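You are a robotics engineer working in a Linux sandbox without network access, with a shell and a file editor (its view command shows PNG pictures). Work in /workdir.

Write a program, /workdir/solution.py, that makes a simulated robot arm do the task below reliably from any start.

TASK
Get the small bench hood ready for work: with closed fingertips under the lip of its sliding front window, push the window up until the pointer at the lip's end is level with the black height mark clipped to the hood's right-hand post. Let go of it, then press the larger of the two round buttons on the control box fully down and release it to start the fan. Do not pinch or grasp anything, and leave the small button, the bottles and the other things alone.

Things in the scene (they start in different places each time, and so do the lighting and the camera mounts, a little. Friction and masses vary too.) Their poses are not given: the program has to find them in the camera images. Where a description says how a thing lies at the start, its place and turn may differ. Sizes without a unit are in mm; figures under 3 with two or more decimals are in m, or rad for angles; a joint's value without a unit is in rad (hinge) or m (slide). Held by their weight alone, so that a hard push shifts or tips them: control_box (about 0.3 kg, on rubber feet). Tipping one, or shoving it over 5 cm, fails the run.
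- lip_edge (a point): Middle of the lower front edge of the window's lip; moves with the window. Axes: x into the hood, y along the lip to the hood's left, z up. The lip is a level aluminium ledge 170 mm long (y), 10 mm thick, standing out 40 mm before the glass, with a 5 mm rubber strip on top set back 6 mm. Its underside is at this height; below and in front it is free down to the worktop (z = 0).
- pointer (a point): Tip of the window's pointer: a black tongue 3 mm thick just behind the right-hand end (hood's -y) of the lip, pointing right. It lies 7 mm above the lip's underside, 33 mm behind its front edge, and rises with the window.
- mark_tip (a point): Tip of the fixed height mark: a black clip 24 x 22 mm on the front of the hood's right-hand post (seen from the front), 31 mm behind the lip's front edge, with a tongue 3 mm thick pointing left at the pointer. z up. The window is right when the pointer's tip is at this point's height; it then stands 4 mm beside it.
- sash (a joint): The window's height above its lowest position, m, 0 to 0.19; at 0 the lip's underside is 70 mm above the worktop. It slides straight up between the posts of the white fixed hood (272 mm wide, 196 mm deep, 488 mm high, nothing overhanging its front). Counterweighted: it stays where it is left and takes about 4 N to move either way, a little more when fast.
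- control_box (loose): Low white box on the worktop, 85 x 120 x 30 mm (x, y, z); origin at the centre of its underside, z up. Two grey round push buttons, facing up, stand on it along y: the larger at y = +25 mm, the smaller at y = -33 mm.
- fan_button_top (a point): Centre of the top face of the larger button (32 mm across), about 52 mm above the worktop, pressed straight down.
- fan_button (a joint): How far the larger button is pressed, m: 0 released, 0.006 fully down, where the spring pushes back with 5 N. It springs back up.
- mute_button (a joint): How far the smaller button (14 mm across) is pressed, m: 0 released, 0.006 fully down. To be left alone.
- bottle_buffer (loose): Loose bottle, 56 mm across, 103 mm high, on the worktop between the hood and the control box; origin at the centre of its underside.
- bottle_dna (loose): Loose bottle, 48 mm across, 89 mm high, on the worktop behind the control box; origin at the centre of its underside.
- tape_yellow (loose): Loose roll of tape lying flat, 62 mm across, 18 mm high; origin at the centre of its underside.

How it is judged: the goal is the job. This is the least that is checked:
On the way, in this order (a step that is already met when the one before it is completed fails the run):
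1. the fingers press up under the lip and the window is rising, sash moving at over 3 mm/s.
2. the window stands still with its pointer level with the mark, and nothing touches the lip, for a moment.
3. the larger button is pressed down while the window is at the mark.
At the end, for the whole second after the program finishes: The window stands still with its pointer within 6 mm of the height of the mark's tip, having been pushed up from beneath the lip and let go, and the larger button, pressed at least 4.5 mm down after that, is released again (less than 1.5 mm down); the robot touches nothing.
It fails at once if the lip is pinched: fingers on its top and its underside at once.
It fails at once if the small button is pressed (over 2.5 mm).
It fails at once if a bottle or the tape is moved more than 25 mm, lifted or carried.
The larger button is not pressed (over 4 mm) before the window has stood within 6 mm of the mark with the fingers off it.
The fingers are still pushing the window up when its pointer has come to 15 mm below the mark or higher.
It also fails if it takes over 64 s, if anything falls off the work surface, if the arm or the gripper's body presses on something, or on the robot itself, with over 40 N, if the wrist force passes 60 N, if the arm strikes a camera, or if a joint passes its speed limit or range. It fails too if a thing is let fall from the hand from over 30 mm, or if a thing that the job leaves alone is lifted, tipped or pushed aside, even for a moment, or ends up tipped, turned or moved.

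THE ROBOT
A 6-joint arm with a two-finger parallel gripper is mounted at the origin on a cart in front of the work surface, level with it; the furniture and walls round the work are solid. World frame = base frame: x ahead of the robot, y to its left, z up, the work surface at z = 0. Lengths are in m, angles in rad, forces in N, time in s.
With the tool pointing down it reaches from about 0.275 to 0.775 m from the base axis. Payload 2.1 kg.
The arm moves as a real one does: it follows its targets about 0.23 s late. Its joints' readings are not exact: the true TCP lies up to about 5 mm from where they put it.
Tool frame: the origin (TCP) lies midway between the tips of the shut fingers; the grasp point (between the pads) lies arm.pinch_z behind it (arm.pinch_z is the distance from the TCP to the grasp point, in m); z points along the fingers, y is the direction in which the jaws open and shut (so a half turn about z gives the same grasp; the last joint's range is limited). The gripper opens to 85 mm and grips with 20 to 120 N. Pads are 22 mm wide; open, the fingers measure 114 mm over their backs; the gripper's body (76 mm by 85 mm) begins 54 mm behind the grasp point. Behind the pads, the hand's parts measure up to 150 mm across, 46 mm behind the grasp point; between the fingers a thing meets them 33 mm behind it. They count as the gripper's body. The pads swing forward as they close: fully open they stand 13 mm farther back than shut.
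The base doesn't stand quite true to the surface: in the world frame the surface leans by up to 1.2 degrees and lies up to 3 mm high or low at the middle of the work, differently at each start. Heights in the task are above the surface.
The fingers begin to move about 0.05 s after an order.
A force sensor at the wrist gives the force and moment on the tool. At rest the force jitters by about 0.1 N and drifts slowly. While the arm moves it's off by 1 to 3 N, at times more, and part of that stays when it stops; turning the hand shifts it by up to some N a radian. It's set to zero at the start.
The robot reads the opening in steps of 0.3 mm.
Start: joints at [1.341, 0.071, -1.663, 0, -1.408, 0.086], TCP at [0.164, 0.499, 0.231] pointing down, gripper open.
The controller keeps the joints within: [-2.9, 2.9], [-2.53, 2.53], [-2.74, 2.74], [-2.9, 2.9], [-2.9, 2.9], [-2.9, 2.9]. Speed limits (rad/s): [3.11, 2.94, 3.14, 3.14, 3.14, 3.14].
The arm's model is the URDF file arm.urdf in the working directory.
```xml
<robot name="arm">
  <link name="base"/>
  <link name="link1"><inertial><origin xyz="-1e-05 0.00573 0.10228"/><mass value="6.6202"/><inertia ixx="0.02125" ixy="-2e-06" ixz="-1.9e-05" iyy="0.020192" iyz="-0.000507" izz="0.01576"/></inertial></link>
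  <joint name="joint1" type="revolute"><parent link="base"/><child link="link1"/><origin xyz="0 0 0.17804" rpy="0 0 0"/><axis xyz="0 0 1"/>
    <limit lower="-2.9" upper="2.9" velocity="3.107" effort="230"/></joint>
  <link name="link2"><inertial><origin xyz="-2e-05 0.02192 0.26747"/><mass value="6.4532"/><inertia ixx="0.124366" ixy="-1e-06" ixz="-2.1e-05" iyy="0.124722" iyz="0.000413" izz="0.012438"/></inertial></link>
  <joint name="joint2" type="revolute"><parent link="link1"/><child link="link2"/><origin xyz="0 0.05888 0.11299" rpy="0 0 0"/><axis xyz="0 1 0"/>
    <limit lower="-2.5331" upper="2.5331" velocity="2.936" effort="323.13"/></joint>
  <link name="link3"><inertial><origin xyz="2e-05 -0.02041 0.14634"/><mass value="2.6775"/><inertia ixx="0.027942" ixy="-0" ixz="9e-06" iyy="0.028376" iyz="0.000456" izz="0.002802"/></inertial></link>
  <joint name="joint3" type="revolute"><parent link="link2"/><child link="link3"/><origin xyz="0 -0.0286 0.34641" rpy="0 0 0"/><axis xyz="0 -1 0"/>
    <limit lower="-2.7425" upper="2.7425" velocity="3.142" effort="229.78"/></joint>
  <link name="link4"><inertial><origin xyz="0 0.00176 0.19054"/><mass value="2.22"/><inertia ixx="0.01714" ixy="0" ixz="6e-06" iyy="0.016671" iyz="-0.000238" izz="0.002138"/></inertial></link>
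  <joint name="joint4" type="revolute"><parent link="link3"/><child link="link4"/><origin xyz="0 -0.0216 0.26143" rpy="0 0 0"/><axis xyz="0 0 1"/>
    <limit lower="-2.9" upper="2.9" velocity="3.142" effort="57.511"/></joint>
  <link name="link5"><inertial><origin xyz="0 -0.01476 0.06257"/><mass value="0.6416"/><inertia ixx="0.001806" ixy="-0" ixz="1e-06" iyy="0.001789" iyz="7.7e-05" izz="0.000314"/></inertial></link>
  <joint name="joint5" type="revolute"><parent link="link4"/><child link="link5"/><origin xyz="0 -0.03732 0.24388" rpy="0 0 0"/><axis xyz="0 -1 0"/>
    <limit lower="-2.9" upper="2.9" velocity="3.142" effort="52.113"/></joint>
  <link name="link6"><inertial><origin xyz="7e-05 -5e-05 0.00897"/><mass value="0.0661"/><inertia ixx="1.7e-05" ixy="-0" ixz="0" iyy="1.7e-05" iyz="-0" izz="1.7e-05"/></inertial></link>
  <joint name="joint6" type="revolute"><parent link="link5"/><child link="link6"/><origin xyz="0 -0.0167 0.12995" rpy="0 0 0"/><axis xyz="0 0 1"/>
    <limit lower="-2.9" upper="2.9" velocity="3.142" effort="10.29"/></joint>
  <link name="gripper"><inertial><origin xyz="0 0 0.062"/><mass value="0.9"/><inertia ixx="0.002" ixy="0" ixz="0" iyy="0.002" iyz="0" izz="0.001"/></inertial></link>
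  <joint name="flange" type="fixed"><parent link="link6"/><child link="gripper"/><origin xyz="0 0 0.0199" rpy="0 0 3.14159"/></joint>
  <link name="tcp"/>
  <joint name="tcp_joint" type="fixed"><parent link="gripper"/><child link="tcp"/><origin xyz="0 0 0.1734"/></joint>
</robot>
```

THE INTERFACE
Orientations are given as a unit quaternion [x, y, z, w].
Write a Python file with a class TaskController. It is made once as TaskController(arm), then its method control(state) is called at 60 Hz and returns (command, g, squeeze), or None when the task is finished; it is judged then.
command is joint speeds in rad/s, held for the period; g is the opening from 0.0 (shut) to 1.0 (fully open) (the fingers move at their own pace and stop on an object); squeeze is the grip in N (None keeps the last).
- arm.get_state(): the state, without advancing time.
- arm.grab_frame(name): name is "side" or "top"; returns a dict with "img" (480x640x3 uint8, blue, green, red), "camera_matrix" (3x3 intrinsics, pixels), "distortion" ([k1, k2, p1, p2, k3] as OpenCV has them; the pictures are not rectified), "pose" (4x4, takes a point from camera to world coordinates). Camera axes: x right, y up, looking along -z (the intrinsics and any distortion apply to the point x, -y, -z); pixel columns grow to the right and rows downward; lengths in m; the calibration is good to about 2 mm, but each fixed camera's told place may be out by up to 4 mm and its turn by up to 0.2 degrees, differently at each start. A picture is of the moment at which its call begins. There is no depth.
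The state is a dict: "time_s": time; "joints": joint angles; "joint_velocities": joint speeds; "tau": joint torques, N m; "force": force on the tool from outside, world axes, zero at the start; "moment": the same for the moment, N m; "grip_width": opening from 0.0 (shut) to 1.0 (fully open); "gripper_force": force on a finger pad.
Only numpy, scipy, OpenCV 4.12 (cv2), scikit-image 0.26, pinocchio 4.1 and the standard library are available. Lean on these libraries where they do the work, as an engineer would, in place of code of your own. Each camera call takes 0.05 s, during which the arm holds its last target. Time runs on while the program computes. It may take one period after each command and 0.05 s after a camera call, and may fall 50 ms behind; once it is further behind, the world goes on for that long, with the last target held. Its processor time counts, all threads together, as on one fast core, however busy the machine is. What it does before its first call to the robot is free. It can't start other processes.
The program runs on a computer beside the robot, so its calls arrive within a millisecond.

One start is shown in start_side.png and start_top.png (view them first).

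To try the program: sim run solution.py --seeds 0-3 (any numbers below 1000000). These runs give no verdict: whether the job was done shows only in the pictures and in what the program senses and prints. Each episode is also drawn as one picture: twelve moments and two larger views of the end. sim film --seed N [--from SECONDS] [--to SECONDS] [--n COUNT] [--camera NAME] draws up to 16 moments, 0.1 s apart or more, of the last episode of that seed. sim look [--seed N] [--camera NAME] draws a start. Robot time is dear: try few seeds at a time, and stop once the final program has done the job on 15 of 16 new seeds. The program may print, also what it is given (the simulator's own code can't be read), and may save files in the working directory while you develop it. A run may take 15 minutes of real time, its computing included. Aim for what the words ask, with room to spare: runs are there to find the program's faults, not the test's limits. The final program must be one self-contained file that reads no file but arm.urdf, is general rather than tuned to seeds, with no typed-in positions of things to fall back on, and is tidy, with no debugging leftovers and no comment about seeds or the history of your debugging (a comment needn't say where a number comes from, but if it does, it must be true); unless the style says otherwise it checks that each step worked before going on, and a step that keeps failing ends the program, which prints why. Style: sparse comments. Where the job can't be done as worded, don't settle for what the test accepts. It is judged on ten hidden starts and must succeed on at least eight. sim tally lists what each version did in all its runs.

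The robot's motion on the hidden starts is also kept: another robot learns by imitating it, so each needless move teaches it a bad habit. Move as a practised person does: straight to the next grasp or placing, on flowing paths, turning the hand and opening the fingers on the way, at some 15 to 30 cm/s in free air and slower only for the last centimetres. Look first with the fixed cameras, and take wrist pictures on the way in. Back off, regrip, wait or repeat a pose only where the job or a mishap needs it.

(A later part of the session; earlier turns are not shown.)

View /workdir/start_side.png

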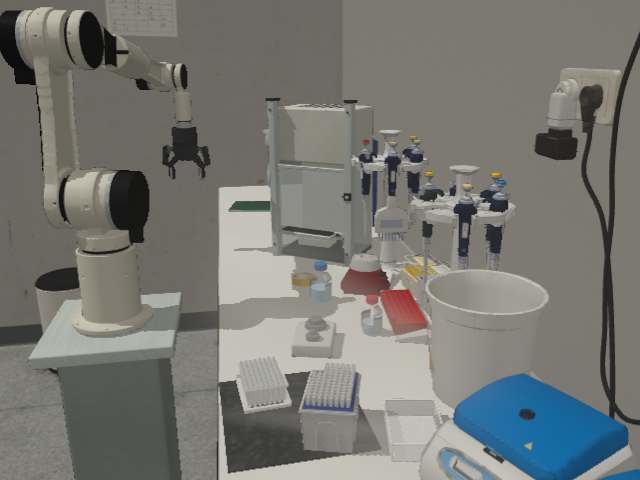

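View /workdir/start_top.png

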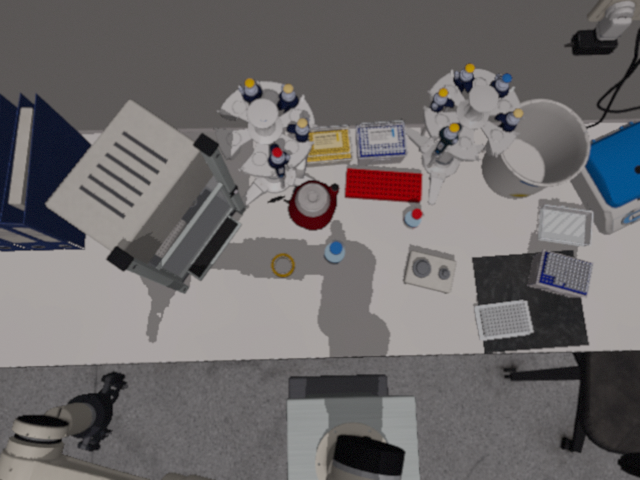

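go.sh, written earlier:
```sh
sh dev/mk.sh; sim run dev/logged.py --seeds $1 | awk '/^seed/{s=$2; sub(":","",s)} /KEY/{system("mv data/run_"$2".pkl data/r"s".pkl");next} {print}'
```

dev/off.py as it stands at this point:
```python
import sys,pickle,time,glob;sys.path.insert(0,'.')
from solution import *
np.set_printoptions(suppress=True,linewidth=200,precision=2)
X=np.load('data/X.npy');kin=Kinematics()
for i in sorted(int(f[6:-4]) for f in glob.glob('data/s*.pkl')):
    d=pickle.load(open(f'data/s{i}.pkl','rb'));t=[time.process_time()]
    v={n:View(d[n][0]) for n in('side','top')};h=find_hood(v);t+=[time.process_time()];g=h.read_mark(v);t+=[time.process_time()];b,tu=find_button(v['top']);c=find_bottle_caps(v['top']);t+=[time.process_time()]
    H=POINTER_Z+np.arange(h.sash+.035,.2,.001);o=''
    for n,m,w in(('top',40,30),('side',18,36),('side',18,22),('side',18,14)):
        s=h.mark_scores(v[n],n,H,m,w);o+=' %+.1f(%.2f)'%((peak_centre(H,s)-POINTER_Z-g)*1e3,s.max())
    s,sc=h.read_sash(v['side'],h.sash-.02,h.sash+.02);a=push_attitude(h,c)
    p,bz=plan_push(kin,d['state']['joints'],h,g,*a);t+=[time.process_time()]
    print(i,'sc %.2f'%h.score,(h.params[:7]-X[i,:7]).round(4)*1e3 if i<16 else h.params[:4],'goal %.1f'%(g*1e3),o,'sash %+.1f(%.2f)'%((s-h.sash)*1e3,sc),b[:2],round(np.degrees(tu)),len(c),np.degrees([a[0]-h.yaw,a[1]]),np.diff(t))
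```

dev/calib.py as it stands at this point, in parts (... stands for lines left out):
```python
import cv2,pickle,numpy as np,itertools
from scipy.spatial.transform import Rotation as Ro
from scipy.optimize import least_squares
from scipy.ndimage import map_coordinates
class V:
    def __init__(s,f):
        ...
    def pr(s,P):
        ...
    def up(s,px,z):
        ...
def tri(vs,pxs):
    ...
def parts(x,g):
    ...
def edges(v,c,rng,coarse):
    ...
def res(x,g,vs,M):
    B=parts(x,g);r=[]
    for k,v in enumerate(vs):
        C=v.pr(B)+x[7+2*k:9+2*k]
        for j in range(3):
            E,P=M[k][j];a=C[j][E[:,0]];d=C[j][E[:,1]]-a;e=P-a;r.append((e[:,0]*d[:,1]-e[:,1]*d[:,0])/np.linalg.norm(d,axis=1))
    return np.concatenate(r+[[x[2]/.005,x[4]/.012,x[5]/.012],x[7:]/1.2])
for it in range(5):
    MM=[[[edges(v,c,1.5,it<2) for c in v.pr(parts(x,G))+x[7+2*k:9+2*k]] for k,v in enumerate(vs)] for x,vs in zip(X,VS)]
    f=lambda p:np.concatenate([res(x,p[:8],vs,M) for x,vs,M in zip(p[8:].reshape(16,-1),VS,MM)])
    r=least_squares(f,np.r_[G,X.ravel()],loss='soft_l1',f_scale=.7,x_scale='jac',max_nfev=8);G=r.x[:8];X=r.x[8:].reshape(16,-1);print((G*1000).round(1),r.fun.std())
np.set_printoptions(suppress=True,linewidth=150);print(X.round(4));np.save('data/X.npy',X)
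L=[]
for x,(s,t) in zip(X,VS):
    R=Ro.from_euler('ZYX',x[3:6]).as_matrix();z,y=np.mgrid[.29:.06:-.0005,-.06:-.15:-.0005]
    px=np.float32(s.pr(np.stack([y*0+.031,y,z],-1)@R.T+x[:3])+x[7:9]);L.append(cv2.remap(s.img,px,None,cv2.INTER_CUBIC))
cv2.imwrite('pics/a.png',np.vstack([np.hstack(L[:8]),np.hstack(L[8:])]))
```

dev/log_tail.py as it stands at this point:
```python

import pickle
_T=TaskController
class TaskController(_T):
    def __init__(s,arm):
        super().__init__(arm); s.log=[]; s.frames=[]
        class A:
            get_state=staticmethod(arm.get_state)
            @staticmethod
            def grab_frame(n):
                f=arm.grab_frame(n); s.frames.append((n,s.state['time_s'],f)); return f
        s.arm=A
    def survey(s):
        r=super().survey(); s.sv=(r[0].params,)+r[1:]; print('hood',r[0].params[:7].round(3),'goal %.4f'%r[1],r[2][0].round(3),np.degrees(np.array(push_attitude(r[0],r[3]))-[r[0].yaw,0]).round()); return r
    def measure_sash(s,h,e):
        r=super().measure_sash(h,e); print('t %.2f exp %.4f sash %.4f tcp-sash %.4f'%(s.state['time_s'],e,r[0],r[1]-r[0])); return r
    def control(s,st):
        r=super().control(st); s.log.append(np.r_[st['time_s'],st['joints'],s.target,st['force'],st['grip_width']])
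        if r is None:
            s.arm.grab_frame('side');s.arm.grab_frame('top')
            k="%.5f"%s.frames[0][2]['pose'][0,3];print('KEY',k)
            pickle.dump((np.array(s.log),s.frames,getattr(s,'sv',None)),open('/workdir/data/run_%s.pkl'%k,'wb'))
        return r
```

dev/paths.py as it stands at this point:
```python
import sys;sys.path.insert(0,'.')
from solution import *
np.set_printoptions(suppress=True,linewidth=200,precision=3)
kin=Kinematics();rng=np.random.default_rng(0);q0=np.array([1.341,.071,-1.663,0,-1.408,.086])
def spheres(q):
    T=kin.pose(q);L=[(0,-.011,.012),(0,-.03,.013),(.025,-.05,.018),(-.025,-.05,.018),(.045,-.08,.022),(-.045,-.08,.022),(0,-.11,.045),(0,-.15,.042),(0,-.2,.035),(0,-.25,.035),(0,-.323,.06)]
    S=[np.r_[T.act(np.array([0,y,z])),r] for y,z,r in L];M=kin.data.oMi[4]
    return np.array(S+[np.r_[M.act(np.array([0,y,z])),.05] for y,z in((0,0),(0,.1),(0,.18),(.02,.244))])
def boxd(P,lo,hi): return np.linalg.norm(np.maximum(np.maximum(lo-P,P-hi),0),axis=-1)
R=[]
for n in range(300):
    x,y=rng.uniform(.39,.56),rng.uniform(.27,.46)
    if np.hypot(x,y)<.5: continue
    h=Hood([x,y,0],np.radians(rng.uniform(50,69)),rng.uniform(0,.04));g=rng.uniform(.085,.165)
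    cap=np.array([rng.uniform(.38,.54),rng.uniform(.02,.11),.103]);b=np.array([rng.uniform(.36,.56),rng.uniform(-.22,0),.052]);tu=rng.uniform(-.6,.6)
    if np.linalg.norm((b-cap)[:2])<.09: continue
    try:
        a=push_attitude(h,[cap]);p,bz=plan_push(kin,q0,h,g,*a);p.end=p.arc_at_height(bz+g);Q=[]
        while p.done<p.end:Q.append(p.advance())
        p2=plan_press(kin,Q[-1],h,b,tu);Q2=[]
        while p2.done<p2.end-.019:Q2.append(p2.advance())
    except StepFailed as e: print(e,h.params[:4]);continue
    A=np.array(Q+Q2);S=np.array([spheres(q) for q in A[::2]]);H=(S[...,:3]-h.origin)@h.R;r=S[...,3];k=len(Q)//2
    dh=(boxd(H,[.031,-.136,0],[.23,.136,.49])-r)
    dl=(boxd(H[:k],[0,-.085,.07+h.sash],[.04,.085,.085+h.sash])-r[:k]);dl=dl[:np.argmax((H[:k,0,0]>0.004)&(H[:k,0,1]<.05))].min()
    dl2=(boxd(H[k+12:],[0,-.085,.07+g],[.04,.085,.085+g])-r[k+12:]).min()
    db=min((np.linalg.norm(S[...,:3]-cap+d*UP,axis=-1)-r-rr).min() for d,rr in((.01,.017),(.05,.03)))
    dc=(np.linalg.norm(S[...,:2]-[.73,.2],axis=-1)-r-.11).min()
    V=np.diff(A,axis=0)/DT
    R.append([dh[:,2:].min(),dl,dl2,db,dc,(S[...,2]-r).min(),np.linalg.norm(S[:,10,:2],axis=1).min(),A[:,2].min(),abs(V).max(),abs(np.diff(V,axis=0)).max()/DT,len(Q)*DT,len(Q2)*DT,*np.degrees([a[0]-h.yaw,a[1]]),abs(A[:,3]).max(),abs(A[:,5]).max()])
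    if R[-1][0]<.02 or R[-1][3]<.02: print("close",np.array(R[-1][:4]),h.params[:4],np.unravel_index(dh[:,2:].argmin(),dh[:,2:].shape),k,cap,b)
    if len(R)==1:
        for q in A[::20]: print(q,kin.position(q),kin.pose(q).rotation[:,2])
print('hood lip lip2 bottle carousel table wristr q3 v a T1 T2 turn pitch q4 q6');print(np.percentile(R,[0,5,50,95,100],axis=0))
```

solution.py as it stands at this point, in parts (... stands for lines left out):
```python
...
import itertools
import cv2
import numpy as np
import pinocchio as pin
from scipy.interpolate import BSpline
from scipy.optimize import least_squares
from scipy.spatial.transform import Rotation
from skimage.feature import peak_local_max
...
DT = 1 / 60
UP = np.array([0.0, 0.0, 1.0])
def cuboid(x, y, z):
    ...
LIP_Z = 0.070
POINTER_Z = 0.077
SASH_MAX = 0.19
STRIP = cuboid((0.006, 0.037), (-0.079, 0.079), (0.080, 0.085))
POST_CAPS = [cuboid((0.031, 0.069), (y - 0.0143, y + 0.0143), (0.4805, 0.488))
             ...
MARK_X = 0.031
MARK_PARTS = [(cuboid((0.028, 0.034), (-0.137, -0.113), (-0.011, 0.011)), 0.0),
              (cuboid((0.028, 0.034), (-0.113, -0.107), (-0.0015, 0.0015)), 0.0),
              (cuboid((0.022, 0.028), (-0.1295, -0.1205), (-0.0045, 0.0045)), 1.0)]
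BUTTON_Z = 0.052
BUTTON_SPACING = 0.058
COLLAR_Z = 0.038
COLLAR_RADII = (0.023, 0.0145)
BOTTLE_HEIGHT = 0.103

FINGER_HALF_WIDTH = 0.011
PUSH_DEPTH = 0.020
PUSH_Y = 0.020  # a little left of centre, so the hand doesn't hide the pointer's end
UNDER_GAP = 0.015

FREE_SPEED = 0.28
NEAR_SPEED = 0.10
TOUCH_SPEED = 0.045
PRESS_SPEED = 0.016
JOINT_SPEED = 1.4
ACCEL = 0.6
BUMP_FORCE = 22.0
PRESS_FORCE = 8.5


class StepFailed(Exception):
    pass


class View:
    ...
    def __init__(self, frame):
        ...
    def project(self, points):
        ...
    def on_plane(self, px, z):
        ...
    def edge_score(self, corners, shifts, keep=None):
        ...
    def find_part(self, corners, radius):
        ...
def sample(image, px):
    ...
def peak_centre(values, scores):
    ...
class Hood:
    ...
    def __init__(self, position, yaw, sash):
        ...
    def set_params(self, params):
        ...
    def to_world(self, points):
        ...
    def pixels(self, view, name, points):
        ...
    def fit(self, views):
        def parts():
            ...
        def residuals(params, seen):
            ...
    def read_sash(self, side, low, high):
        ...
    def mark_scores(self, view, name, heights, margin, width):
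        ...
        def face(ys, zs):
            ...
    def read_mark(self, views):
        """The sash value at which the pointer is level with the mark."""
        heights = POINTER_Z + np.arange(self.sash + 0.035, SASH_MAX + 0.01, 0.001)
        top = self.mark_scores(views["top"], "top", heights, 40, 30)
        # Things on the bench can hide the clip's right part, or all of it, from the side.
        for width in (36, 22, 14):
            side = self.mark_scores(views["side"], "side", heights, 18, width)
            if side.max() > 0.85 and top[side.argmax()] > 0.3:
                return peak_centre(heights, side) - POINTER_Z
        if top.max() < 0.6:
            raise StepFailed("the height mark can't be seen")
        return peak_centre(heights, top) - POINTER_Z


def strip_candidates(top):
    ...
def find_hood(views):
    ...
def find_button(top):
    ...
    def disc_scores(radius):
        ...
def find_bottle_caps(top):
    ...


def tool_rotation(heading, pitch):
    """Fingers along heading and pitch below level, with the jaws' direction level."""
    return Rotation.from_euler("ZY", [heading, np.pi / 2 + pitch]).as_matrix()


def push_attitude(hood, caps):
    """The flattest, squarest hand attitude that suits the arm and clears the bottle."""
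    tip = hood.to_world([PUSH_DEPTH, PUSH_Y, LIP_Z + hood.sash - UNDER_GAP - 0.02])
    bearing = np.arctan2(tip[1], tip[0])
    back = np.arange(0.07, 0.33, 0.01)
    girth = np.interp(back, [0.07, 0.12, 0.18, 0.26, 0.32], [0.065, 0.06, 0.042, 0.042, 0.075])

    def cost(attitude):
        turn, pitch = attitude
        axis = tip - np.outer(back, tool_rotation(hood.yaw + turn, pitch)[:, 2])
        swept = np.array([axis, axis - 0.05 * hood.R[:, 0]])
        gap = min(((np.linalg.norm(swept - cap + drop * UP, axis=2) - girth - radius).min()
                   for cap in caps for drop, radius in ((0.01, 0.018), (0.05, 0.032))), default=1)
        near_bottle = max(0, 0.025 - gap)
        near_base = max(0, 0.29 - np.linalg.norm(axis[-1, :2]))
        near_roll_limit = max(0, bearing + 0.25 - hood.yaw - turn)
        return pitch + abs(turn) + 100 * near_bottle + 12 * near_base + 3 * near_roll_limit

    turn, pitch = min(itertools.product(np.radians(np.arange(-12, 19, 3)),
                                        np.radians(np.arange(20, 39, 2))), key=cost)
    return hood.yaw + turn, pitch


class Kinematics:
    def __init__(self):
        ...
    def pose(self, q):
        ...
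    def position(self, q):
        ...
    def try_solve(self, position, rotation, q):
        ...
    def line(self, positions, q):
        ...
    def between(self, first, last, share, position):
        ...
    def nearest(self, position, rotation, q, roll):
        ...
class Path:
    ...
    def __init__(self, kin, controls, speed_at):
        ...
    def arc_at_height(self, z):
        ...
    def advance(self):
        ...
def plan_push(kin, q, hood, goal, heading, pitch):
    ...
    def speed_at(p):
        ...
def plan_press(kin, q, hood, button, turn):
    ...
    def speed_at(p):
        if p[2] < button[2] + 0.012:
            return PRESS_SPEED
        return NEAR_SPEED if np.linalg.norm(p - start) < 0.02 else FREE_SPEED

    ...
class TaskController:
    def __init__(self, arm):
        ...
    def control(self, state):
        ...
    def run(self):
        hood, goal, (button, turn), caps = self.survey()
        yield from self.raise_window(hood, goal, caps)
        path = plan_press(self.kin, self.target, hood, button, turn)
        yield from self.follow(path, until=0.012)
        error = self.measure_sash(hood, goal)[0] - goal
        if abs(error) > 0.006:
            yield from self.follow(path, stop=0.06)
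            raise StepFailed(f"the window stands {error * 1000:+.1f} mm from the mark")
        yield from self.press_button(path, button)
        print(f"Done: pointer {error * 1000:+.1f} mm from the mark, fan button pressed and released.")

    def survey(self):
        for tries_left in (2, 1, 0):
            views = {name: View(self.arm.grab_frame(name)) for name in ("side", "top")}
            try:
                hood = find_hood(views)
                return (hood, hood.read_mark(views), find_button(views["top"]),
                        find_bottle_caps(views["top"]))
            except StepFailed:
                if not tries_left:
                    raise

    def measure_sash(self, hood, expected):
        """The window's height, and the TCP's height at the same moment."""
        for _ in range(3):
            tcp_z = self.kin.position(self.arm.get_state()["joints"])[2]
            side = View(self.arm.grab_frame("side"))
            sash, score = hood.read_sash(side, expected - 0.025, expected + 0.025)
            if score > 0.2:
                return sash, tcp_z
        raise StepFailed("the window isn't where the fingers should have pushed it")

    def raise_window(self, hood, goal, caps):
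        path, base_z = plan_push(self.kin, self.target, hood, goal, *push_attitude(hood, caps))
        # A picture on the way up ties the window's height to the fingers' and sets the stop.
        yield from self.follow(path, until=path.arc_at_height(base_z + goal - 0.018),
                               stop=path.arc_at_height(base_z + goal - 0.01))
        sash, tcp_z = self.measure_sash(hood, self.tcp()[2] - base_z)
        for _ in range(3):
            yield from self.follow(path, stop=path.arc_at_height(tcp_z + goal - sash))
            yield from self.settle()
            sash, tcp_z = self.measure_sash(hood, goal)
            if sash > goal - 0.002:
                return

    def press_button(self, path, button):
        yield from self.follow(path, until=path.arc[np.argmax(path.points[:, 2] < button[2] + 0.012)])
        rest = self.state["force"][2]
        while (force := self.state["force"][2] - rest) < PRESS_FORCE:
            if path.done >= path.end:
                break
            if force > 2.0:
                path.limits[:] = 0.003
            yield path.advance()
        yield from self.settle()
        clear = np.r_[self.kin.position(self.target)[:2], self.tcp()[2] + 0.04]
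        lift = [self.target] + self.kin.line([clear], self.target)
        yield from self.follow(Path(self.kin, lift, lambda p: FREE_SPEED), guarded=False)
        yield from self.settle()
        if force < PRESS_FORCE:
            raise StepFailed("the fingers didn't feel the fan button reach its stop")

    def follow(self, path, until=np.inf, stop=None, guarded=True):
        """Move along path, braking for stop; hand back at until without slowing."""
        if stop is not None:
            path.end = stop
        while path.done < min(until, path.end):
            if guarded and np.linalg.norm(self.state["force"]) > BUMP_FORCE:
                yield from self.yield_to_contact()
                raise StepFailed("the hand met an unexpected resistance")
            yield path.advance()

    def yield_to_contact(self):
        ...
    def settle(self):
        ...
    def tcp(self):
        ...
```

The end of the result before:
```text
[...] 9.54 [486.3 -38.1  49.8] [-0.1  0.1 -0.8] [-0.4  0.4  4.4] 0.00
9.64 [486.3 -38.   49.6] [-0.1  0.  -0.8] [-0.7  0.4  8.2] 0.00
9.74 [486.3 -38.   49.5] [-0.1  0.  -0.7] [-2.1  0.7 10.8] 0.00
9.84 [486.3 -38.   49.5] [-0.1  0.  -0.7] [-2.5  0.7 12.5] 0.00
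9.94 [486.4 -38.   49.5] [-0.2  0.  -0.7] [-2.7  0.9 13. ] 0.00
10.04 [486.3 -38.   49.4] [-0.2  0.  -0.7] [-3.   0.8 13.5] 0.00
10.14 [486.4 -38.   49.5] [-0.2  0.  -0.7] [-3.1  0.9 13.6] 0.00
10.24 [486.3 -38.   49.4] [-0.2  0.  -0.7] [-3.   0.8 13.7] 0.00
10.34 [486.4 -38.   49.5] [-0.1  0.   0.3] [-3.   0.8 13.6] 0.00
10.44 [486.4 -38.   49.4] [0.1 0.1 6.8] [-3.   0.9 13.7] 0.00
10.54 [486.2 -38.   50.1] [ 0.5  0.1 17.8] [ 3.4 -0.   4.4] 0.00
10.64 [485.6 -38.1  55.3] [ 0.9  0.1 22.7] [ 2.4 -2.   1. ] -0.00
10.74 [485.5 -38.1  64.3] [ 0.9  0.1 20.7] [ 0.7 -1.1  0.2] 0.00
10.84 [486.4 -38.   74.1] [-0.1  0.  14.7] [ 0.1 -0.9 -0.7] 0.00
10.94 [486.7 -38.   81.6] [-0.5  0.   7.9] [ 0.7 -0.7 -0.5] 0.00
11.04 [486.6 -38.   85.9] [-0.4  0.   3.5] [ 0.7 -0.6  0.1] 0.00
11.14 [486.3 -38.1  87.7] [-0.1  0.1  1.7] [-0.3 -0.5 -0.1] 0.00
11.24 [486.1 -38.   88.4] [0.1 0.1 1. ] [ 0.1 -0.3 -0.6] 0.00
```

```bash
cd /workdir; python3 - <<'E'
from dev.ed import Ed
with Ed() as rep:
    a=rep.s.index("        for _ in range(3):\n            yield from self.follow(path, stop=");b=rep.s.index("    def follow(")
    rep(rep.s[a:b],'''        for _ in range(3):
            stop = path.arc_at_height(tcp_z + goal - sash + PUSH_SAG)
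            yield from self.follow(path, stop=stop)
            yield from self.settle()
            sash, tcp_z = self.measure_sash(hood, goal)
            if sash > goal - 0.003:
                return

    def press_button(self, path, button):
        slow_from = path.arc[np.argmax(path.points[:, 2] < button[2] + PRESS_MARGIN)]
        yield from self.follow(path, until=slow_from)
        free_forces, force, touch_z = [], 0.0, None
        while force < PRESS_FORCE and path.done < path.end:
            yield path.advance()
            if touch_z is None:
                free_forces.append(self.state["force"][2])
            force = self.state["force"][2] - np.median(free_forces)
            if touch_z is None and force > TOUCH_FORCE and len(free_forces) > 8:
                touch_z = self.tcp()[2]
                path.limits[:] = BOTTOMING_SPEED
        bottom = self.tcp()
        lift = [self.target] + self.kin.line([bottom + 0.04 * UP], self.target)
        yield from self.follow(Path(self.kin, lift, lambda p: FREE_SPEED), guarded=False)
        yield from self.settle()
        if force < PRESS_FORCE:
            raise StepFailed("the fingers didn't feel the fan button reach its stop")
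        if touch_z is None or touch_z - bottom[2] < 0.0025:
            raise StepFailed("the fingers met something rigid instead of the fan button")

''')
    rep("p[2] < button[2] + 0.012","p[2] < button[2] + PRESS_MARGIN")
    rep("UNDER_GAP = 0.015\n","UNDER_GAP = 0.015\nPUSH_SAG = 0.0008  # the loaded arm stops this far short of its target\nPRESS_MARGIN = 0.012\n")
    rep("PRESS_SPEED = 0.016\n","PRESS_SPEED = 0.016  # the arm's lag at this speed is less than the button's travel\nBOTTOMING_SPEED = 0.0035\n")
    rep("PRESS_FORCE = 8.5","TOUCH_FORCE = 2.0\nPRESS_FORCE = 8.5")
    rep("< 0.0007","< 0.0015")
E
cat > dev/check.py <<'E'
import sys,pickle;sys.path.insert(0,'.')
from solution import *
np.set_printoptions(suppress=True,linewidth=200,precision=1)
k=Kinematics();T=[];U=[]
for i in range(int(sys.argv[1]),int(sys.argv[2])+1):
    L,F,sv=pickle.load(open(f'data/r{i}.pkl','rb'));h=Hood([0,0,0],0,0);h.set_params(sv[0]);g=sv[1]
    pickle.dump({'side':[F[0][2]],'top':[F[1][2]],'state':{'joints':L[0,1:7]}},open(f'data/s{i}.pkl','wb'))
    def crop(f,c,r,n):
        v=View(f);p=h.pixels(v,'side',np.array(c));return cv2.convertScaleAbs(cv2.resize(cv2.getRectSubPix(v.img,(2*r+1,2*r+1),tuple(p.round())),(n,n),interpolation=cv2.INTER_CUBIC),alpha=1.4)
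    t=np.hstack([crop(F[3][2],[0,0,.077+g],50,240),crop(F[-3][2],[.03,-.105,.077+g],13,240)]);cv2.putText(t,str(i),(3,18),0,.6,(0,255,255),2);T.append(t)
    P=np.array([k.position(q) for q in L[:,1:7]]);m=(np.linalg.norm(P[:,:2]-sv[2][0][:2],axis=1)<.004);z=P[m,2];f=L[m,15];b=z.argmin();base=np.median(f[:b][(z[:b]>z[b]+.007)&(z[:b]<z[b]+.014)])
    print(i,'bottom z %.1f'%(z[b]*1e3),'F at 7,5,3,1mm above',np.array([f[:b][np.abs(z[:b]-z[b]-d*1e-3).argmin()] for d in(7,5,3,1)])-base,'peak %.1f'%(f.max()-base),'deep %.2fs'%((z<z[b]+.0015).sum()*DT),'| maxF way in %.1f'%np.linalg.norm(L[:P[:250,2].argmin(),13:16],axis=1).max(),'push %.1f'%np.linalg.norm(L[L[:,0]<F[-3][1],13:16],axis=1).max(),'transit %.1f'%np.linalg.norm(L[(L[:,0]>F[-3][1]+.2)&~m,13:16],axis=1).max())
while len(T)%4:T.append(T[0]*0)
cv2.imwrite('pics/a.png',np.vstack([np.hstack(T[i:i+4]) for i in range(0,len(T),4)]))
E
sh dev/go.sh 7-10; python3 dev/check.py 7 10
```

View /workdir/pics/a.png

```text
seed 7: ran (10.92 s, 0.1 s of it while the program computed)
  peaks (forces smoothed over 0.04 s; joint_speed as a share of its limit): {'wrist_N': 12.49, 'joint_speed': 0.45}
  printed:
    hood [ 0.412  0.349  0.002  0.979 -0.02  -0.     0.001] goal 0.0883 [ 0.432 -0.006  0.052] [ 6. 20.]
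    t 3.90 exp 0.0502 sash 0.0489 tcp-sash 0.0550
    t 4.50 exp 0.0883 sash 0.0878 tcp-sash 0.0552
    t 4.75 exp 0.0883 sash 0.0889 tcp-sash 0.0551
    Done: pointer +0.6 mm from the mark, fan button pressed and released.
seed 8: ran (11.93 s, 0.08 s of it while the program computed)
  peaks (forces smoothed over 0.04 s; joint_speed as a share of its limit): {'wrist_N': 12.66, 'joint_speed': 0.45}
  printed:
    hood [ 4.020e-01  4.440e-01 -1.000e-03  1.116e+00  4.000e-03  7.000e-03
      5.000e-03] goal 0.1227 [ 0.444 -0.072  0.052] [ 0. 20.]
    t 4.33 exp 0.0854 sash 0.0838 tcp-sash 0.0517
    t 5.00 exp 0.1227 sash 0.1224 tcp-sash 0.0515
    t 5.25 exp 0.1227 sash 0.1232 tcp-sash 0.0516
    Done: pointer +0.4 mm from the mark, fan button pressed and released.
seed 9: ran (11.82 s, 0.09 s of it while the program computed)
  peaks (forces smoothed over 0.04 s; joint_speed as a share of its limit): {'wrist_N': 11.07, 'joint_speed': 0.42}
  printed:
    hood [0.544 0.295 0.    1.115 0.011 0.012 0.019] goal 0.1567 [ 0.532 -0.206  0.052] [-9. 22.]
    t 4.61 exp 0.1200 sash 0.1223 tcp-sash 0.0479
    t 5.19 exp 0.1567 sash 0.1563 tcp-sash 0.0478
    t 5.44 exp 0.1567 sash 0.1574 tcp-sash 0.0478
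    Done: pointer +0.7 mm from the mark, fan button pressed and released.
seed 10: ran (10.99 s, 0.09 s of it while the program computed)
  peaks (forces smoothed over 0.04 s; joint_speed as a share of its limit): {'wrist_N': 11.86, 'joint_speed': 0.44}
  printed:
    hood [ 0.529  0.302  0.003  0.957 -0.002  0.018  0.035] goal 0.1431 [ 0.48  -0.022  0.052] [ 0. 26.]
    t 4.19 exp 0.1051 sash 0.1050 tcp-sash 0.0513
    t 4.83 exp 0.1431 sash 0.1420 tcp-sash 0.0519
    t 5.08 exp 0.1431 sash 0.1431 tcp-sash 0.0517
    Done: pointer -0.1 mm from the mark, fan button pressed and released.
seed 7 drawn, picture: /workdir/pics/film_21_7.png
seed 8 drawn, picture: /workdir/pics/film_21_8.png
seed 9 drawn, picture: /workdir/pics/film_21_9.png
seed 10 drawn, picture: /workdir/pics/film_21_10.png
4 run
7 bottom z 47.0 F at 7,5,3,1mm above [0.  1.3 2.7 4.1] peak 12.5 deep 0.52s | maxF way in 4.7 push 8.2 transit 4.4
8 bottom z 48.6 F at 7,5,3,1mm above [-0.2  2.2  3.1  4. ] peak 12.3 deep 0.62s | maxF way in 3.7 push 8.3 transit 4.6
9 bottom z 49.8 F at 7,5,3,1mm above [-0.2  1.3  3.6  4. ] peak 10.9 deep 0.55s | maxF way in 3.6 push 8.3 transit 3.8
10 bottom z 49.6 F at 7,5,3,1mm above [-0.1  2.2  3.2  4.5] peak 11.9 deep 0.60s | maxF way in 3.6 push 7.8 transit 3.4
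```

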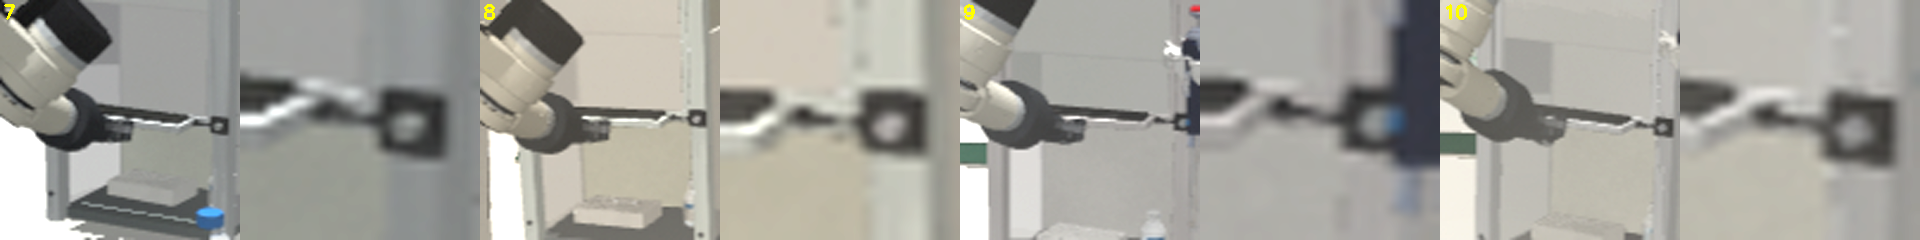

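```bash
cd /workdir; python3 - <<'E'
from dev.ed import Ed
with Ed() as rep:
    rep("top[side.argmax()] > 0.3:","top[side.argmax()] > 0.3 * top.max():")
    rep("top.max() < 0.6","top.max() < 0.35")
    rep("def push_attitude(hood, caps):","def push_attitude(hood, caps, camera):")
    rep('''that suits the arm and clears the bottle."""''','''that suits the arm, the bottle and the side camera."""''')
    rep('''    back = np.arange(0.07''','''    sight = np.arctan2(tip[1] - camera[1], tip[0] - camera[0])
    back = np.arange(0.07''')
    rep('''        return pitch + abs(turn) + 100 * near_bottle + 12 * near_base + 3 * near_roll_limit
''','''        hides_lip = max(0, hood.yaw + turn + 0.2 - sight)
        return (pitch + abs(turn) + 100 * near_bottle + 12 * near_base
                + 3 * (near_roll_limit + hides_lip))
''')
    rep("hood, goal, (button, turn), caps = self.survey()","hood, goal, (button, turn), attitude = self.survey()")
    rep("self.raise_window(hood, goal, caps)","self.raise_window(hood, goal, attitude)")
    rep("def raise_window(self, hood, goal, caps)","def raise_window(self, hood, goal, attitude)")
    rep("*push_attitude(hood, caps))","*attitude)")
    rep('''                return (hood, hood.read_mark(views), find_button(views["top"]),
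                        find_bottle_caps(views["top"]))
''','''                attitude = push_attitude(hood, find_bottle_caps(views["top"]), views["side"].origin)
                return hood, hood.read_mark(views), find_button(views["top"]), attitude
''')
    rep("PUSH_SAG = 0.0008","PUSH_SAG = 0.0005")
E
sed -i 's/push_attitude(r\[0\],r\[3\])/r[3]/; s/^import pickle/import pickle; np.set_printoptions(suppress=True)/' dev/log_tail.py
sed -i "s/push_attitude(h,c)/push_attitude(h,c,v['side'].origin)/" dev/off.py; sed -i 's/push_attitude(h,\[cap\])/push_attitude(h,[cap],[.26,-1.38])/' dev/paths.py
cat > dev/stress.py <<'E'
import sys,pickle,glob;sys.path.insert(0,'.')
from solution import *
np.set_printoptions(suppress=True,linewidth=200,precision=1)
def go(d,f):
    v={n:View(dict(d[n][0],img=np.uint8(np.clip(f(n,d[n][0]['img'].astype(float)),0,255)))) for n in('side','top')}
    h=find_hood(v);return np.r_[h.origin[:2],h.origin[2]+h.sash,h.read_mark(v)-h.sash,find_button(v['top'])[0][:2],1e-3*sum(c[0]<.62 and abs(c[1])<.25 for c in find_bottle_caps(v['top']))]*1e3
D={int(f[6:-4]):pickle.load(open(f,'rb')) for f in glob.glob('data/s*.pkl')};B={i:go(d,lambda n,a:a) for i,d in D.items()}
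print('caps',[B[i][-1] for i in B if B[i][-1]!=1])
for name,f in dict(haze=lambda n,a:a*.75+38,dim=lambda n,a:a*.65,bright=lambda n,a:a*1.3,noise=lambda n,a:cv2.GaussianBlur(a,(0,0),.6)+np.random.randn(*a.shape)*3).items():
    E=[]
    for i,d in D.items():
        try:E.append(go(d,f)-B[i])
        except StepFailed as e:print(name,i,e)
    print(name,np.abs(E).max(0))
for i in(9,14):
  o=[]
  for s in range(1,16):
    def f(n,a):
        if n=='side': a[140:250,363-s+(i==14)*2:400-s]=a[140:250,363+(i==14)*2:400].copy()
        return a
    try:o.append((go(D[i],f)-B[i])[3])
    except StepFailed as e:print(i,s,e)
  print(i,np.array(o))
E
export OMP_NUM_THREADS=1; python3 dev/stress.py; python3 dev/paths.py | tail -n +27
```

```text
caps []
haze [0.4 0.5 0.6 0.2 0.  0.  0. ]
dim [0.5 0.4 0.6 0.4 0.  0.  0. ]
bright [0.4 0.5 0.6 0.4 0.  0.  0. ]
noise [0.8 0.5 0.8 0.6 0.  2.  0. ]
9 [ 0.   0.1  0.1 -0.1 -1.5 -1.5 -1.5 -1.5 -1.5 -1.5 -1.5 -1.5 -1.5 -1.5 -1.5]
14 [ 0.1  0.3 -0.2 -0.1 -0.9 -0.9 -0.9 -0.9 -0.9 -0.9 -0.9 -0.9 -0.9 -0.9 -0.9]
close [0.034 0.014 0.024 0.019] [0.557 0.351 0.    1.15 ] (np.int64(141), np.int64(1)) 141 [0.444 0.065 0.103] [ 0.4   -0.016  0.052]
close [0.006 0.015 0.019 0.102] [0.415 0.28  0.    1.148] (np.int64(16), np.int64(8)) 138 [0.499 0.038 0.103] [ 0.377 -0.182  0.052]
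close [0.019 0.015 0.02  0.035] [0.416 0.326 0.    1.199] (np.int64(14), np.int64(8)) 138 [0.406 0.067 0.103] [ 0.552 -0.194  0.052]
close [0.017 0.014 0.023 0.042] [0.401 0.303 0.    1.088] (np.int64(13), np.int64(8)) 124 [0.381 0.102 0.103] [ 0.528 -0.199  0.052]
close [0.012 0.015 0.02  0.113] [0.401 0.317 0.    1.181] (np.int64(13), np.int64(8)) 129 [0.536 0.103 0.103] [ 0.545 -0.13   0.052]
hood lip lip2 bottle carousel table wristr q3 v a T1 T2 turn pitch q4 q6
[[  0.006   0.004   0.018   0.019   0.043   0.022   0.215  -2.681   1.106   4.927   3.617   3.35  -12.     20.      1.149   0.716]
 [  0.031   0.014   0.02    0.035   0.075   0.03    0.22   -2.678   1.4     5.259   3.767   3.578  -3.     20.      1.731   0.786]
 [  0.04    0.015   0.022   0.064   0.135   0.045   0.249  -2.563   1.42    6.639   4.267   4.033   0.     20.      2.099   0.982]
 [  0.04    0.015   0.024   0.107   0.196   0.045   0.315  -2.356   1.423  10.229   4.75    4.483  12.     28.      2.325   2.512]
 [  0.04    0.015   0.026   0.132   0.21    0.045   0.362  -2.237   1.43   11.512   4.9     4.717  18.     38.      2.372   2.692]]
```

```bash
cd /workdir; sim run solution.py --seeds 100-105; sim tally
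```

```text
seed 100: ran (11.47 s, 0.07 s of it while the program computed)
  peaks (forces smoothed over 0.04 s; joint_speed as a share of its limit): {'wrist_N': 12.6, 'joint_speed': 0.44}
  printed:
    Done: pointer +0.7 mm from the mark, fan button pressed and released.
seed 101: ran (11.27 s, 0.08 s of it while the program computed)
  peaks (forces smoothed over 0.04 s; joint_speed as a share of its limit): {'wrist_N': 11.34, 'joint_speed': 0.43}
  printed:
    Done: pointer -0.4 mm from the mark, fan button pressed and released.
seed 102: ran (12.17 s, 0.08 s of it while the program computed)
  peaks (forces smoothed over 0.04 s; joint_speed as a share of its limit): {'wrist_N': 11.79, 'joint_speed': 0.44}
  printed:
    Done: pointer -0.5 mm from the mark, fan button pressed and released.
seed 103: ran (11.51 s, 0.09 s of it while the program computed)
  peaks (forces smoothed over 0.04 s; joint_speed as a share of its limit): {'wrist_N': 10.97, 'joint_speed': 0.44}
  printed:
    Done: pointer -0.6 mm from the mark, fan button pressed and released.
seed 104: ran (11.75 s, 0.08 s of it while the program computed)
  peaks (forces smoothed over 0.04 s; joint_speed as a share of its limit): {'wrist_N': 11.88, 'joint_speed': 0.43}
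  printed:
    Done: pointer -0.4 mm from the mark, fan button pressed and released.
seed 105: ran (11.34 s, 0.07 s of it while the program computed)
  peaks (forces smoothed over 0.04 s; joint_speed as a share of its limit): {'wrist_N': 12.19, 'joint_speed': 0.44}
  printed:
    Done: pointer +0.2 mm from the mark, fan button pressed and released.
seed 100 drawn, picture: /workdir/pics/film_27_100.png
seed 101 drawn, picture: /workdir/pics/film_27_101.png
seed 102 drawn, picture: /workdir/pics/film_27_102.png
seed 103 drawn, picture: /workdir/pics/film_27_103.png
seed 104 drawn, picture: /workdir/pics/film_27_104.png
seed 105 drawn, picture: /workdir/pics/film_27_105.png
6 run
version 1, dev/cap.py: 4 runs, on seeds 0-3; peak wrist force 0 N, highest fall 0 mm, largest shift of a thing to be left alone 0 mm
version 2, dev/cap.py: 12 runs, on seeds 4-15; peak wrist force 0 N, highest fall 0 mm, largest shift of a thing to be left alone 0 mm
version 3, dev/logged.py: 1 runs, on seeds 0; peak wrist force 14 N, highest fall 0 mm, largest shift of a thing to be left alone 0 mm
version 4, dev/logged.py: 4 runs, on seeds 7-10; peak wrist force 13 N, highest fall 0 mm, largest shift of a thing to be left alone 0 mm
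version 5, solution.py as it stands: 6 runs, on seeds 100-105; peak wrist force 13 N, highest fall 0 mm, largest shift of a thing to be left alone 0 mm
```

View /workdir/pics/film_27_102.png

```bash
cd /workdir; sim run solution.py --seeds 106-110 | grep -v -e drawn -e printed
```

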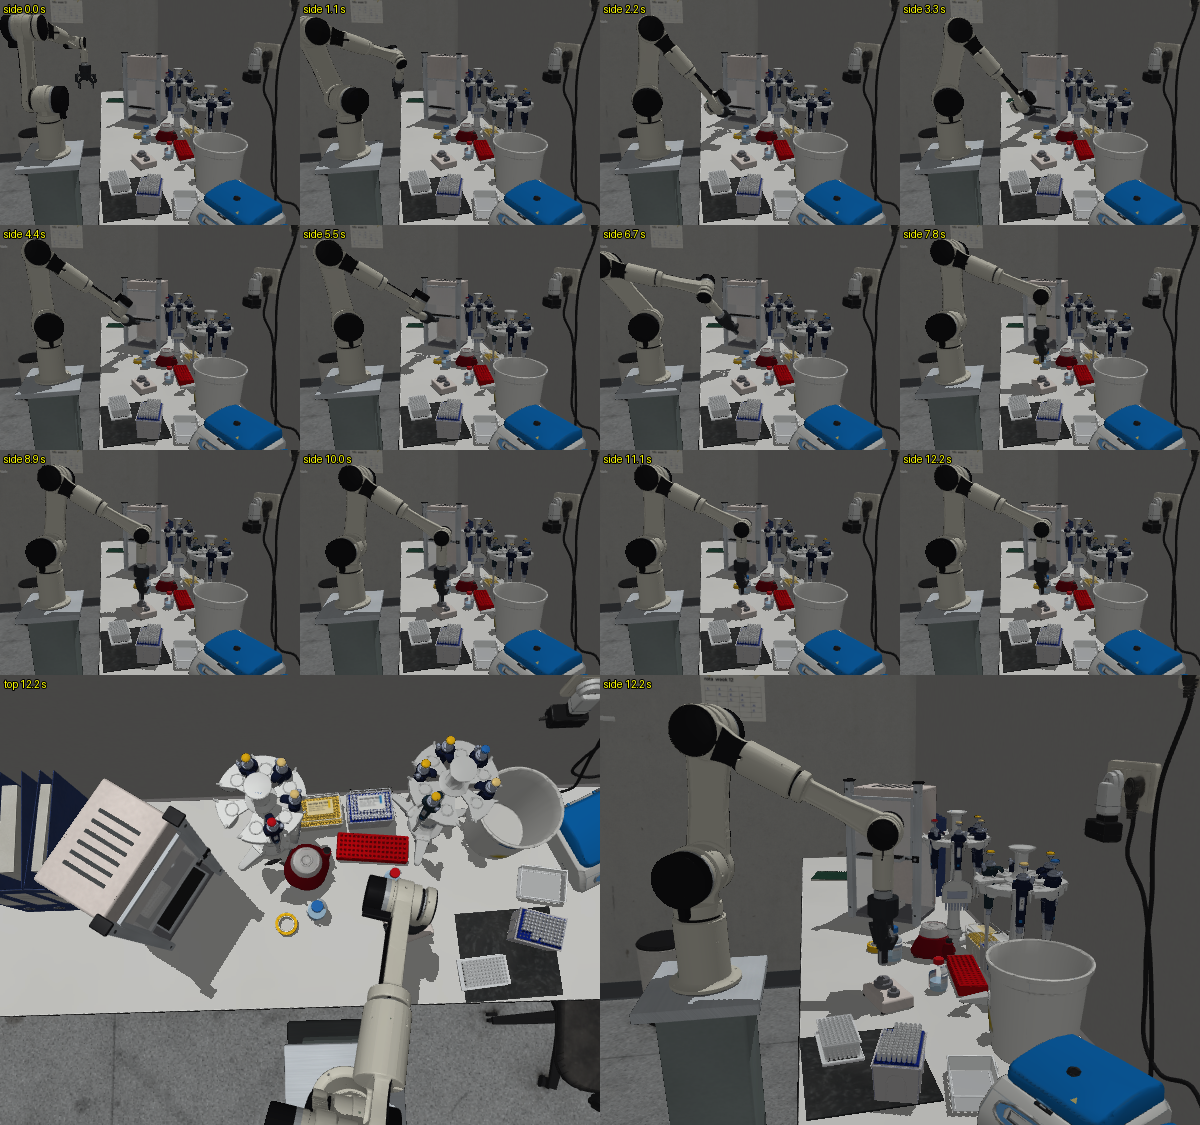

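```text
seed 106: ran (11.68 s, 0.08 s of it while the program computed)
  peaks (forces smoothed over 0.04 s; joint_speed as a share of its limit): {'wrist_N': 11.64, 'joint_speed': 0.41}
    Done: pointer +0.4 mm from the mark, fan button pressed and released.
seed 107: ran (11.48 s, 0.08 s of it while the program computed)
  peaks (forces smoothed over 0.04 s; joint_speed as a share of its limit): {'wrist_N': 12.52, 'joint_speed': 0.44}
    Done: pointer +0.5 mm from the mark, fan button pressed and released.
seed 108: ran (11.83 s, 0.07 s of it while the program computed)
  peaks (forces smoothed over 0.04 s; joint_speed as a share of its limit): {'wrist_N': 10.08, 'joint_speed': 0.41}
    Done: pointer +0.6 mm from the mark, fan button pressed and released.
seed 109: ran (10.59 s, 0.07 s of it while the program computed)
  peaks (forces smoothed over 0.04 s; joint_speed as a share of its limit): {'wrist_N': 10.7, 'joint_speed': 0.42}
    Done: pointer -0.0 mm from the mark, fan button pressed and released.
seed 110: ran (11.48 s, 0.07 s of it while the program computed)
  peaks (forces smoothed over 0.04 s; joint_speed as a share of its limit): {'wrist_N': 10.87, 'joint_speed': 0.42}
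    Done: pointer +0.2 mm from the mark, fan button pressed and released.
5 run
```

```bash
cd /workdir; sim run solution.py --seeds 111-115 | grep -v -e drawn -e printed; sim tally | tail -1; python3 -c "
import cv2,glob,numpy as np
L=[cv2.resize(cv2.imread(glob.glob(f'pics/film_*_{i}.png')[0])[770:1040,810:990],None,fx=1.4,fy=1.4,interpolation=cv2.INTER_CUBIC) for i in range(100,116)]
cv2.imwrite('pics/a.png',np.vstack([np.hstack(L[:8]),np.hstack(L[8:])]))"; grep -n '#' solution.py; sed -n '/^class TaskController/,$p' solution.py
```

View /workdir/pics/a.png

```text
seed 111: ran (11.14 s, 0.07 s of it while the program computed)
  peaks (forces smoothed over 0.04 s; joint_speed as a share of its limit): {'wrist_N': 10.85, 'joint_speed': 0.42}
    Done: pointer +0.1 mm from the mark, fan button pressed and released.
seed 112: ran (11.95 s, 0.07 s of it while the program computed)
  peaks (forces smoothed over 0.04 s; joint_speed as a share of its limit): {'wrist_N': 10.68, 'joint_speed': 0.45}
    Done: pointer +0.6 mm from the mark, fan button pressed and released.
seed 113: ran (10.83 s, 0.1 s of it while the program computed)
  peaks (forces smoothed over 0.04 s; joint_speed as a share of its limit): {'wrist_N': 11.68, 'joint_speed': 0.47}
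    Done: pointer -0.5 mm from the mark, fan button pressed and released.
seed 114: ran (11.27 s, 0.07 s of it while the program computed)
  peaks (forces smoothed over 0.04 s; joint_speed as a share of its limit): {'wrist_N': 12.03, 'joint_speed': 0.43}
    Done: pointer +0.4 mm from the mark, fan button pressed and released.
seed 115: ran (11.53 s, 0.08 s of it while the program computed)
  peaks (forces smoothed over 0.04 s; joint_speed as a share of its limit): {'wrist_N': 11.24, 'joint_speed': 0.43}
    Done: pointer -0.3 mm from the mark, fan button pressed and released.
5 run
version 5, solution.py as it stands: 16 runs, on seeds 100-115; peak wrist force 13 N, highest fall 0 mm, largest shift of a thing to be left alone 0 mm
22:# Hood frame: the axes of lip_edge, origin on the worktop beneath it. Window at sash = 0.
42:PUSH_Y = 0.020  # a little left of centre, so the hand doesn't hide the pointer's end
44:PUSH_SAG = 0.0005  # the loaded arm stops this far short of its target
50:PRESS_SPEED = 0.016  # the arm's lag at this speed is less than the button's travel
196:        # Things on the bench can hide the clip's right part, or all of it, from the side.
352:        q[4] *= 1 - 1.6 * share * (1 - share)  # a straighter wrist swings the hand out less
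380:        # Joint travel counts as distance wherever it is what limits the speed.
499:        # A picture on the way up ties the window's height to the fingers' and sets the stop.
class TaskController:
    def __init__(self, arm):
        self.arm = arm
        self.kin = Kinematics()
        self.state = self.target = None
        self.script = self.run()

    def control(self, state):
        self.state = state
        if self.target is None:
            self.target = np.array(state["joints"], float)
        try:
            q = next(self.script)
        except StopIteration:
            return None
        except StepFailed as failure:
            print(f"Stopped: {failure}.")
            return None
        command = np.clip((q - self.target) / DT, -2.0, 2.0)
        self.target = self.target + command * DT
        return command, 0.0, 40.0

    def run(self):
        hood, goal, (button, turn), attitude = self.survey()
        yield from self.raise_window(hood, goal, attitude)
        path = plan_press(self.kin, self.target, hood, button, turn)
        yield from self.follow(path, until=0.012)
        error = self.measure_sash(hood, goal)[0] - goal
        if abs(error) > 0.006:
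            yield from self.follow(path, stop=0.06)
            raise StepFailed(f"the window stands {error * 1000:+.1f} mm from the mark")
        yield from self.press_button(path, button)
        print(f"Done: pointer {error * 1000:+.1f} mm from the mark, fan button pressed and released.")

    def survey(self):
        for tries_left in (2, 1, 0):
            views = {name: View(self.arm.grab_frame(name)) for name in ("side", "top")}
            try:
                hood = find_hood(views)
                attitude = push_attitude(hood, find_bottle_caps(views["top"]), views["side"].origin)
                return hood, hood.read_mark(views), find_button(views["top"]), attitude
            except StepFailed:
                if not tries_left:
                    raise

    def measure_sash(self, hood, expected):
        """The window's height, and the TCP's height at the same moment."""
        for _ in range(3):
            tcp_z = self.kin.position(self.arm.get_state()["joints"])[2]
            side = View(self.arm.grab_frame("side"))
            sash, score = hood.read_sash(side, expected - 0.025, expected + 0.025)
            if score > 0.2:
                return sash, tcp_z
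        raise StepFailed("the window isn't where the fingers should have pushed it")

    def raise_window(self, hood, goal, attitude):
        path, base_z = plan_push(self.kin, self.target, hood, goal, *attitude)
        # A picture on the way up ties the window's height to the fingers' and sets the stop.
        yield from self.follow(path, until=path.arc_at_height(base_z + goal - 0.018),
                               stop=path.arc_at_height(base_z + goal - 0.01))
        sash, tcp_z = self.measure_sash(hood, self.tcp()[2] - base_z)
        for _ in range(3):
            stop = path.arc_at_height(tcp_z + goal - sash + PUSH_SAG)
            yield from self.follow(path, stop=stop)
            yield from self.settle()
            sash, tcp_z = self.measure_sash(hood, goal)
            if sash > goal - 0.003:
                return

    def press_button(self, path, button):
        slow_from = path.arc[np.argmax(path.points[:, 2] < button[2] + PRESS_MARGIN)]
        yield from self.follow(path, until=slow_from)
        free_forces, force, touch_z = [], 0.0, None
        while force < PRESS_FORCE and path.done < path.end:
            yield path.advance()
            if touch_z is None:
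                free_forces.append(self.state["force"][2])
            force = self.state["force"][2] - np.median(free_forces)
            if touch_z is None and force > TOUCH_FORCE and len(free_forces) > 8:
                touch_z = self.tcp()[2]
                path.limits[:] = BOTTOMING_SPEED
        bottom = self.tcp()
        lift = [self.target] + self.kin.line([bottom + 0.04 * UP], self.target)
        yield from self.follow(Path(self.kin, lift, lambda p: FREE_SPEED), guarded=False)
        yield from self.settle()
        if force < PRESS_FORCE:
            raise StepFailed("the fingers didn't feel the fan button reach its stop")
        if touch_z is None or touch_z - bottom[2] < 0.0025:
            raise StepFailed("the fingers met something rigid instead of the fan button")

    def follow(self, path, until=np.inf, stop=None, guarded=True):
        """Move along path, braking for stop; hand back at until without slowing."""
        if stop is not None:
            path.end = stop
        while path.done < min(until, path.end):
            if guarded and np.linalg.norm(self.state["force"]) > BUMP_FORCE:
                yield from self.yield_to_contact()
                raise StepFailed("the hand met an unexpected resistance")
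            yield path.advance()

    def yield_to_contact(self):
        """Bring the target, which runs ahead of the arm, back to where the arm is."""
        yield from np.linspace(self.target, self.state["joints"], 12)

    def settle(self):
        for _ in range(40):
            if np.linalg.norm(self.tcp() - self.kin.position(self.target)) < 0.0015:
                return
            yield self.target

    def tcp(self):
        return self.kin.position(self.state["joints"])
```

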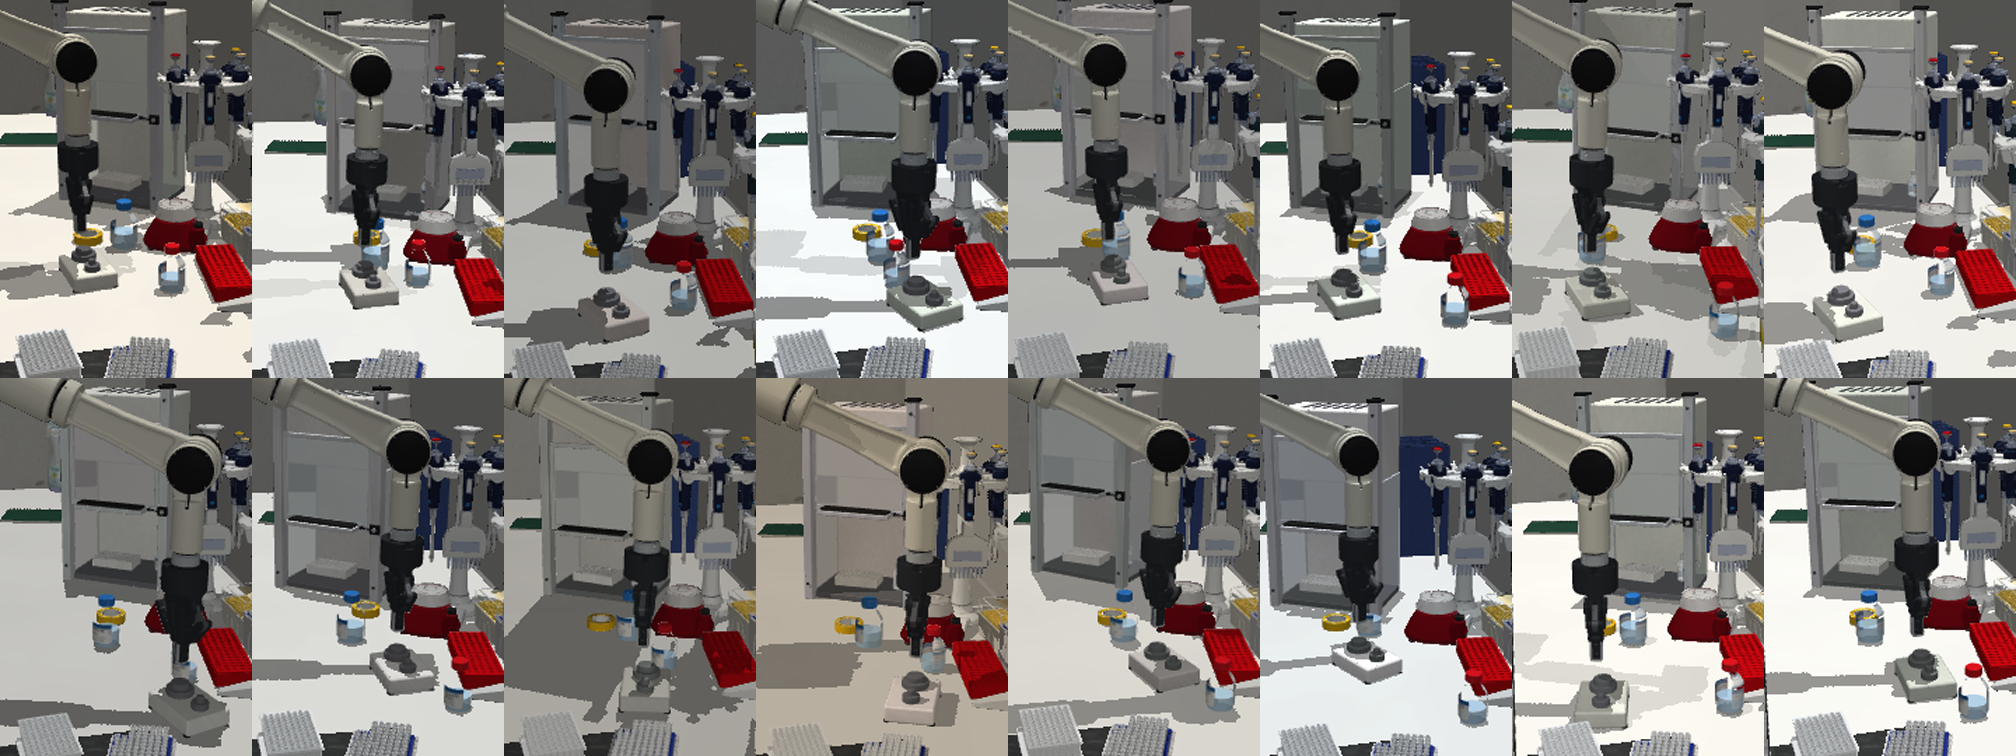

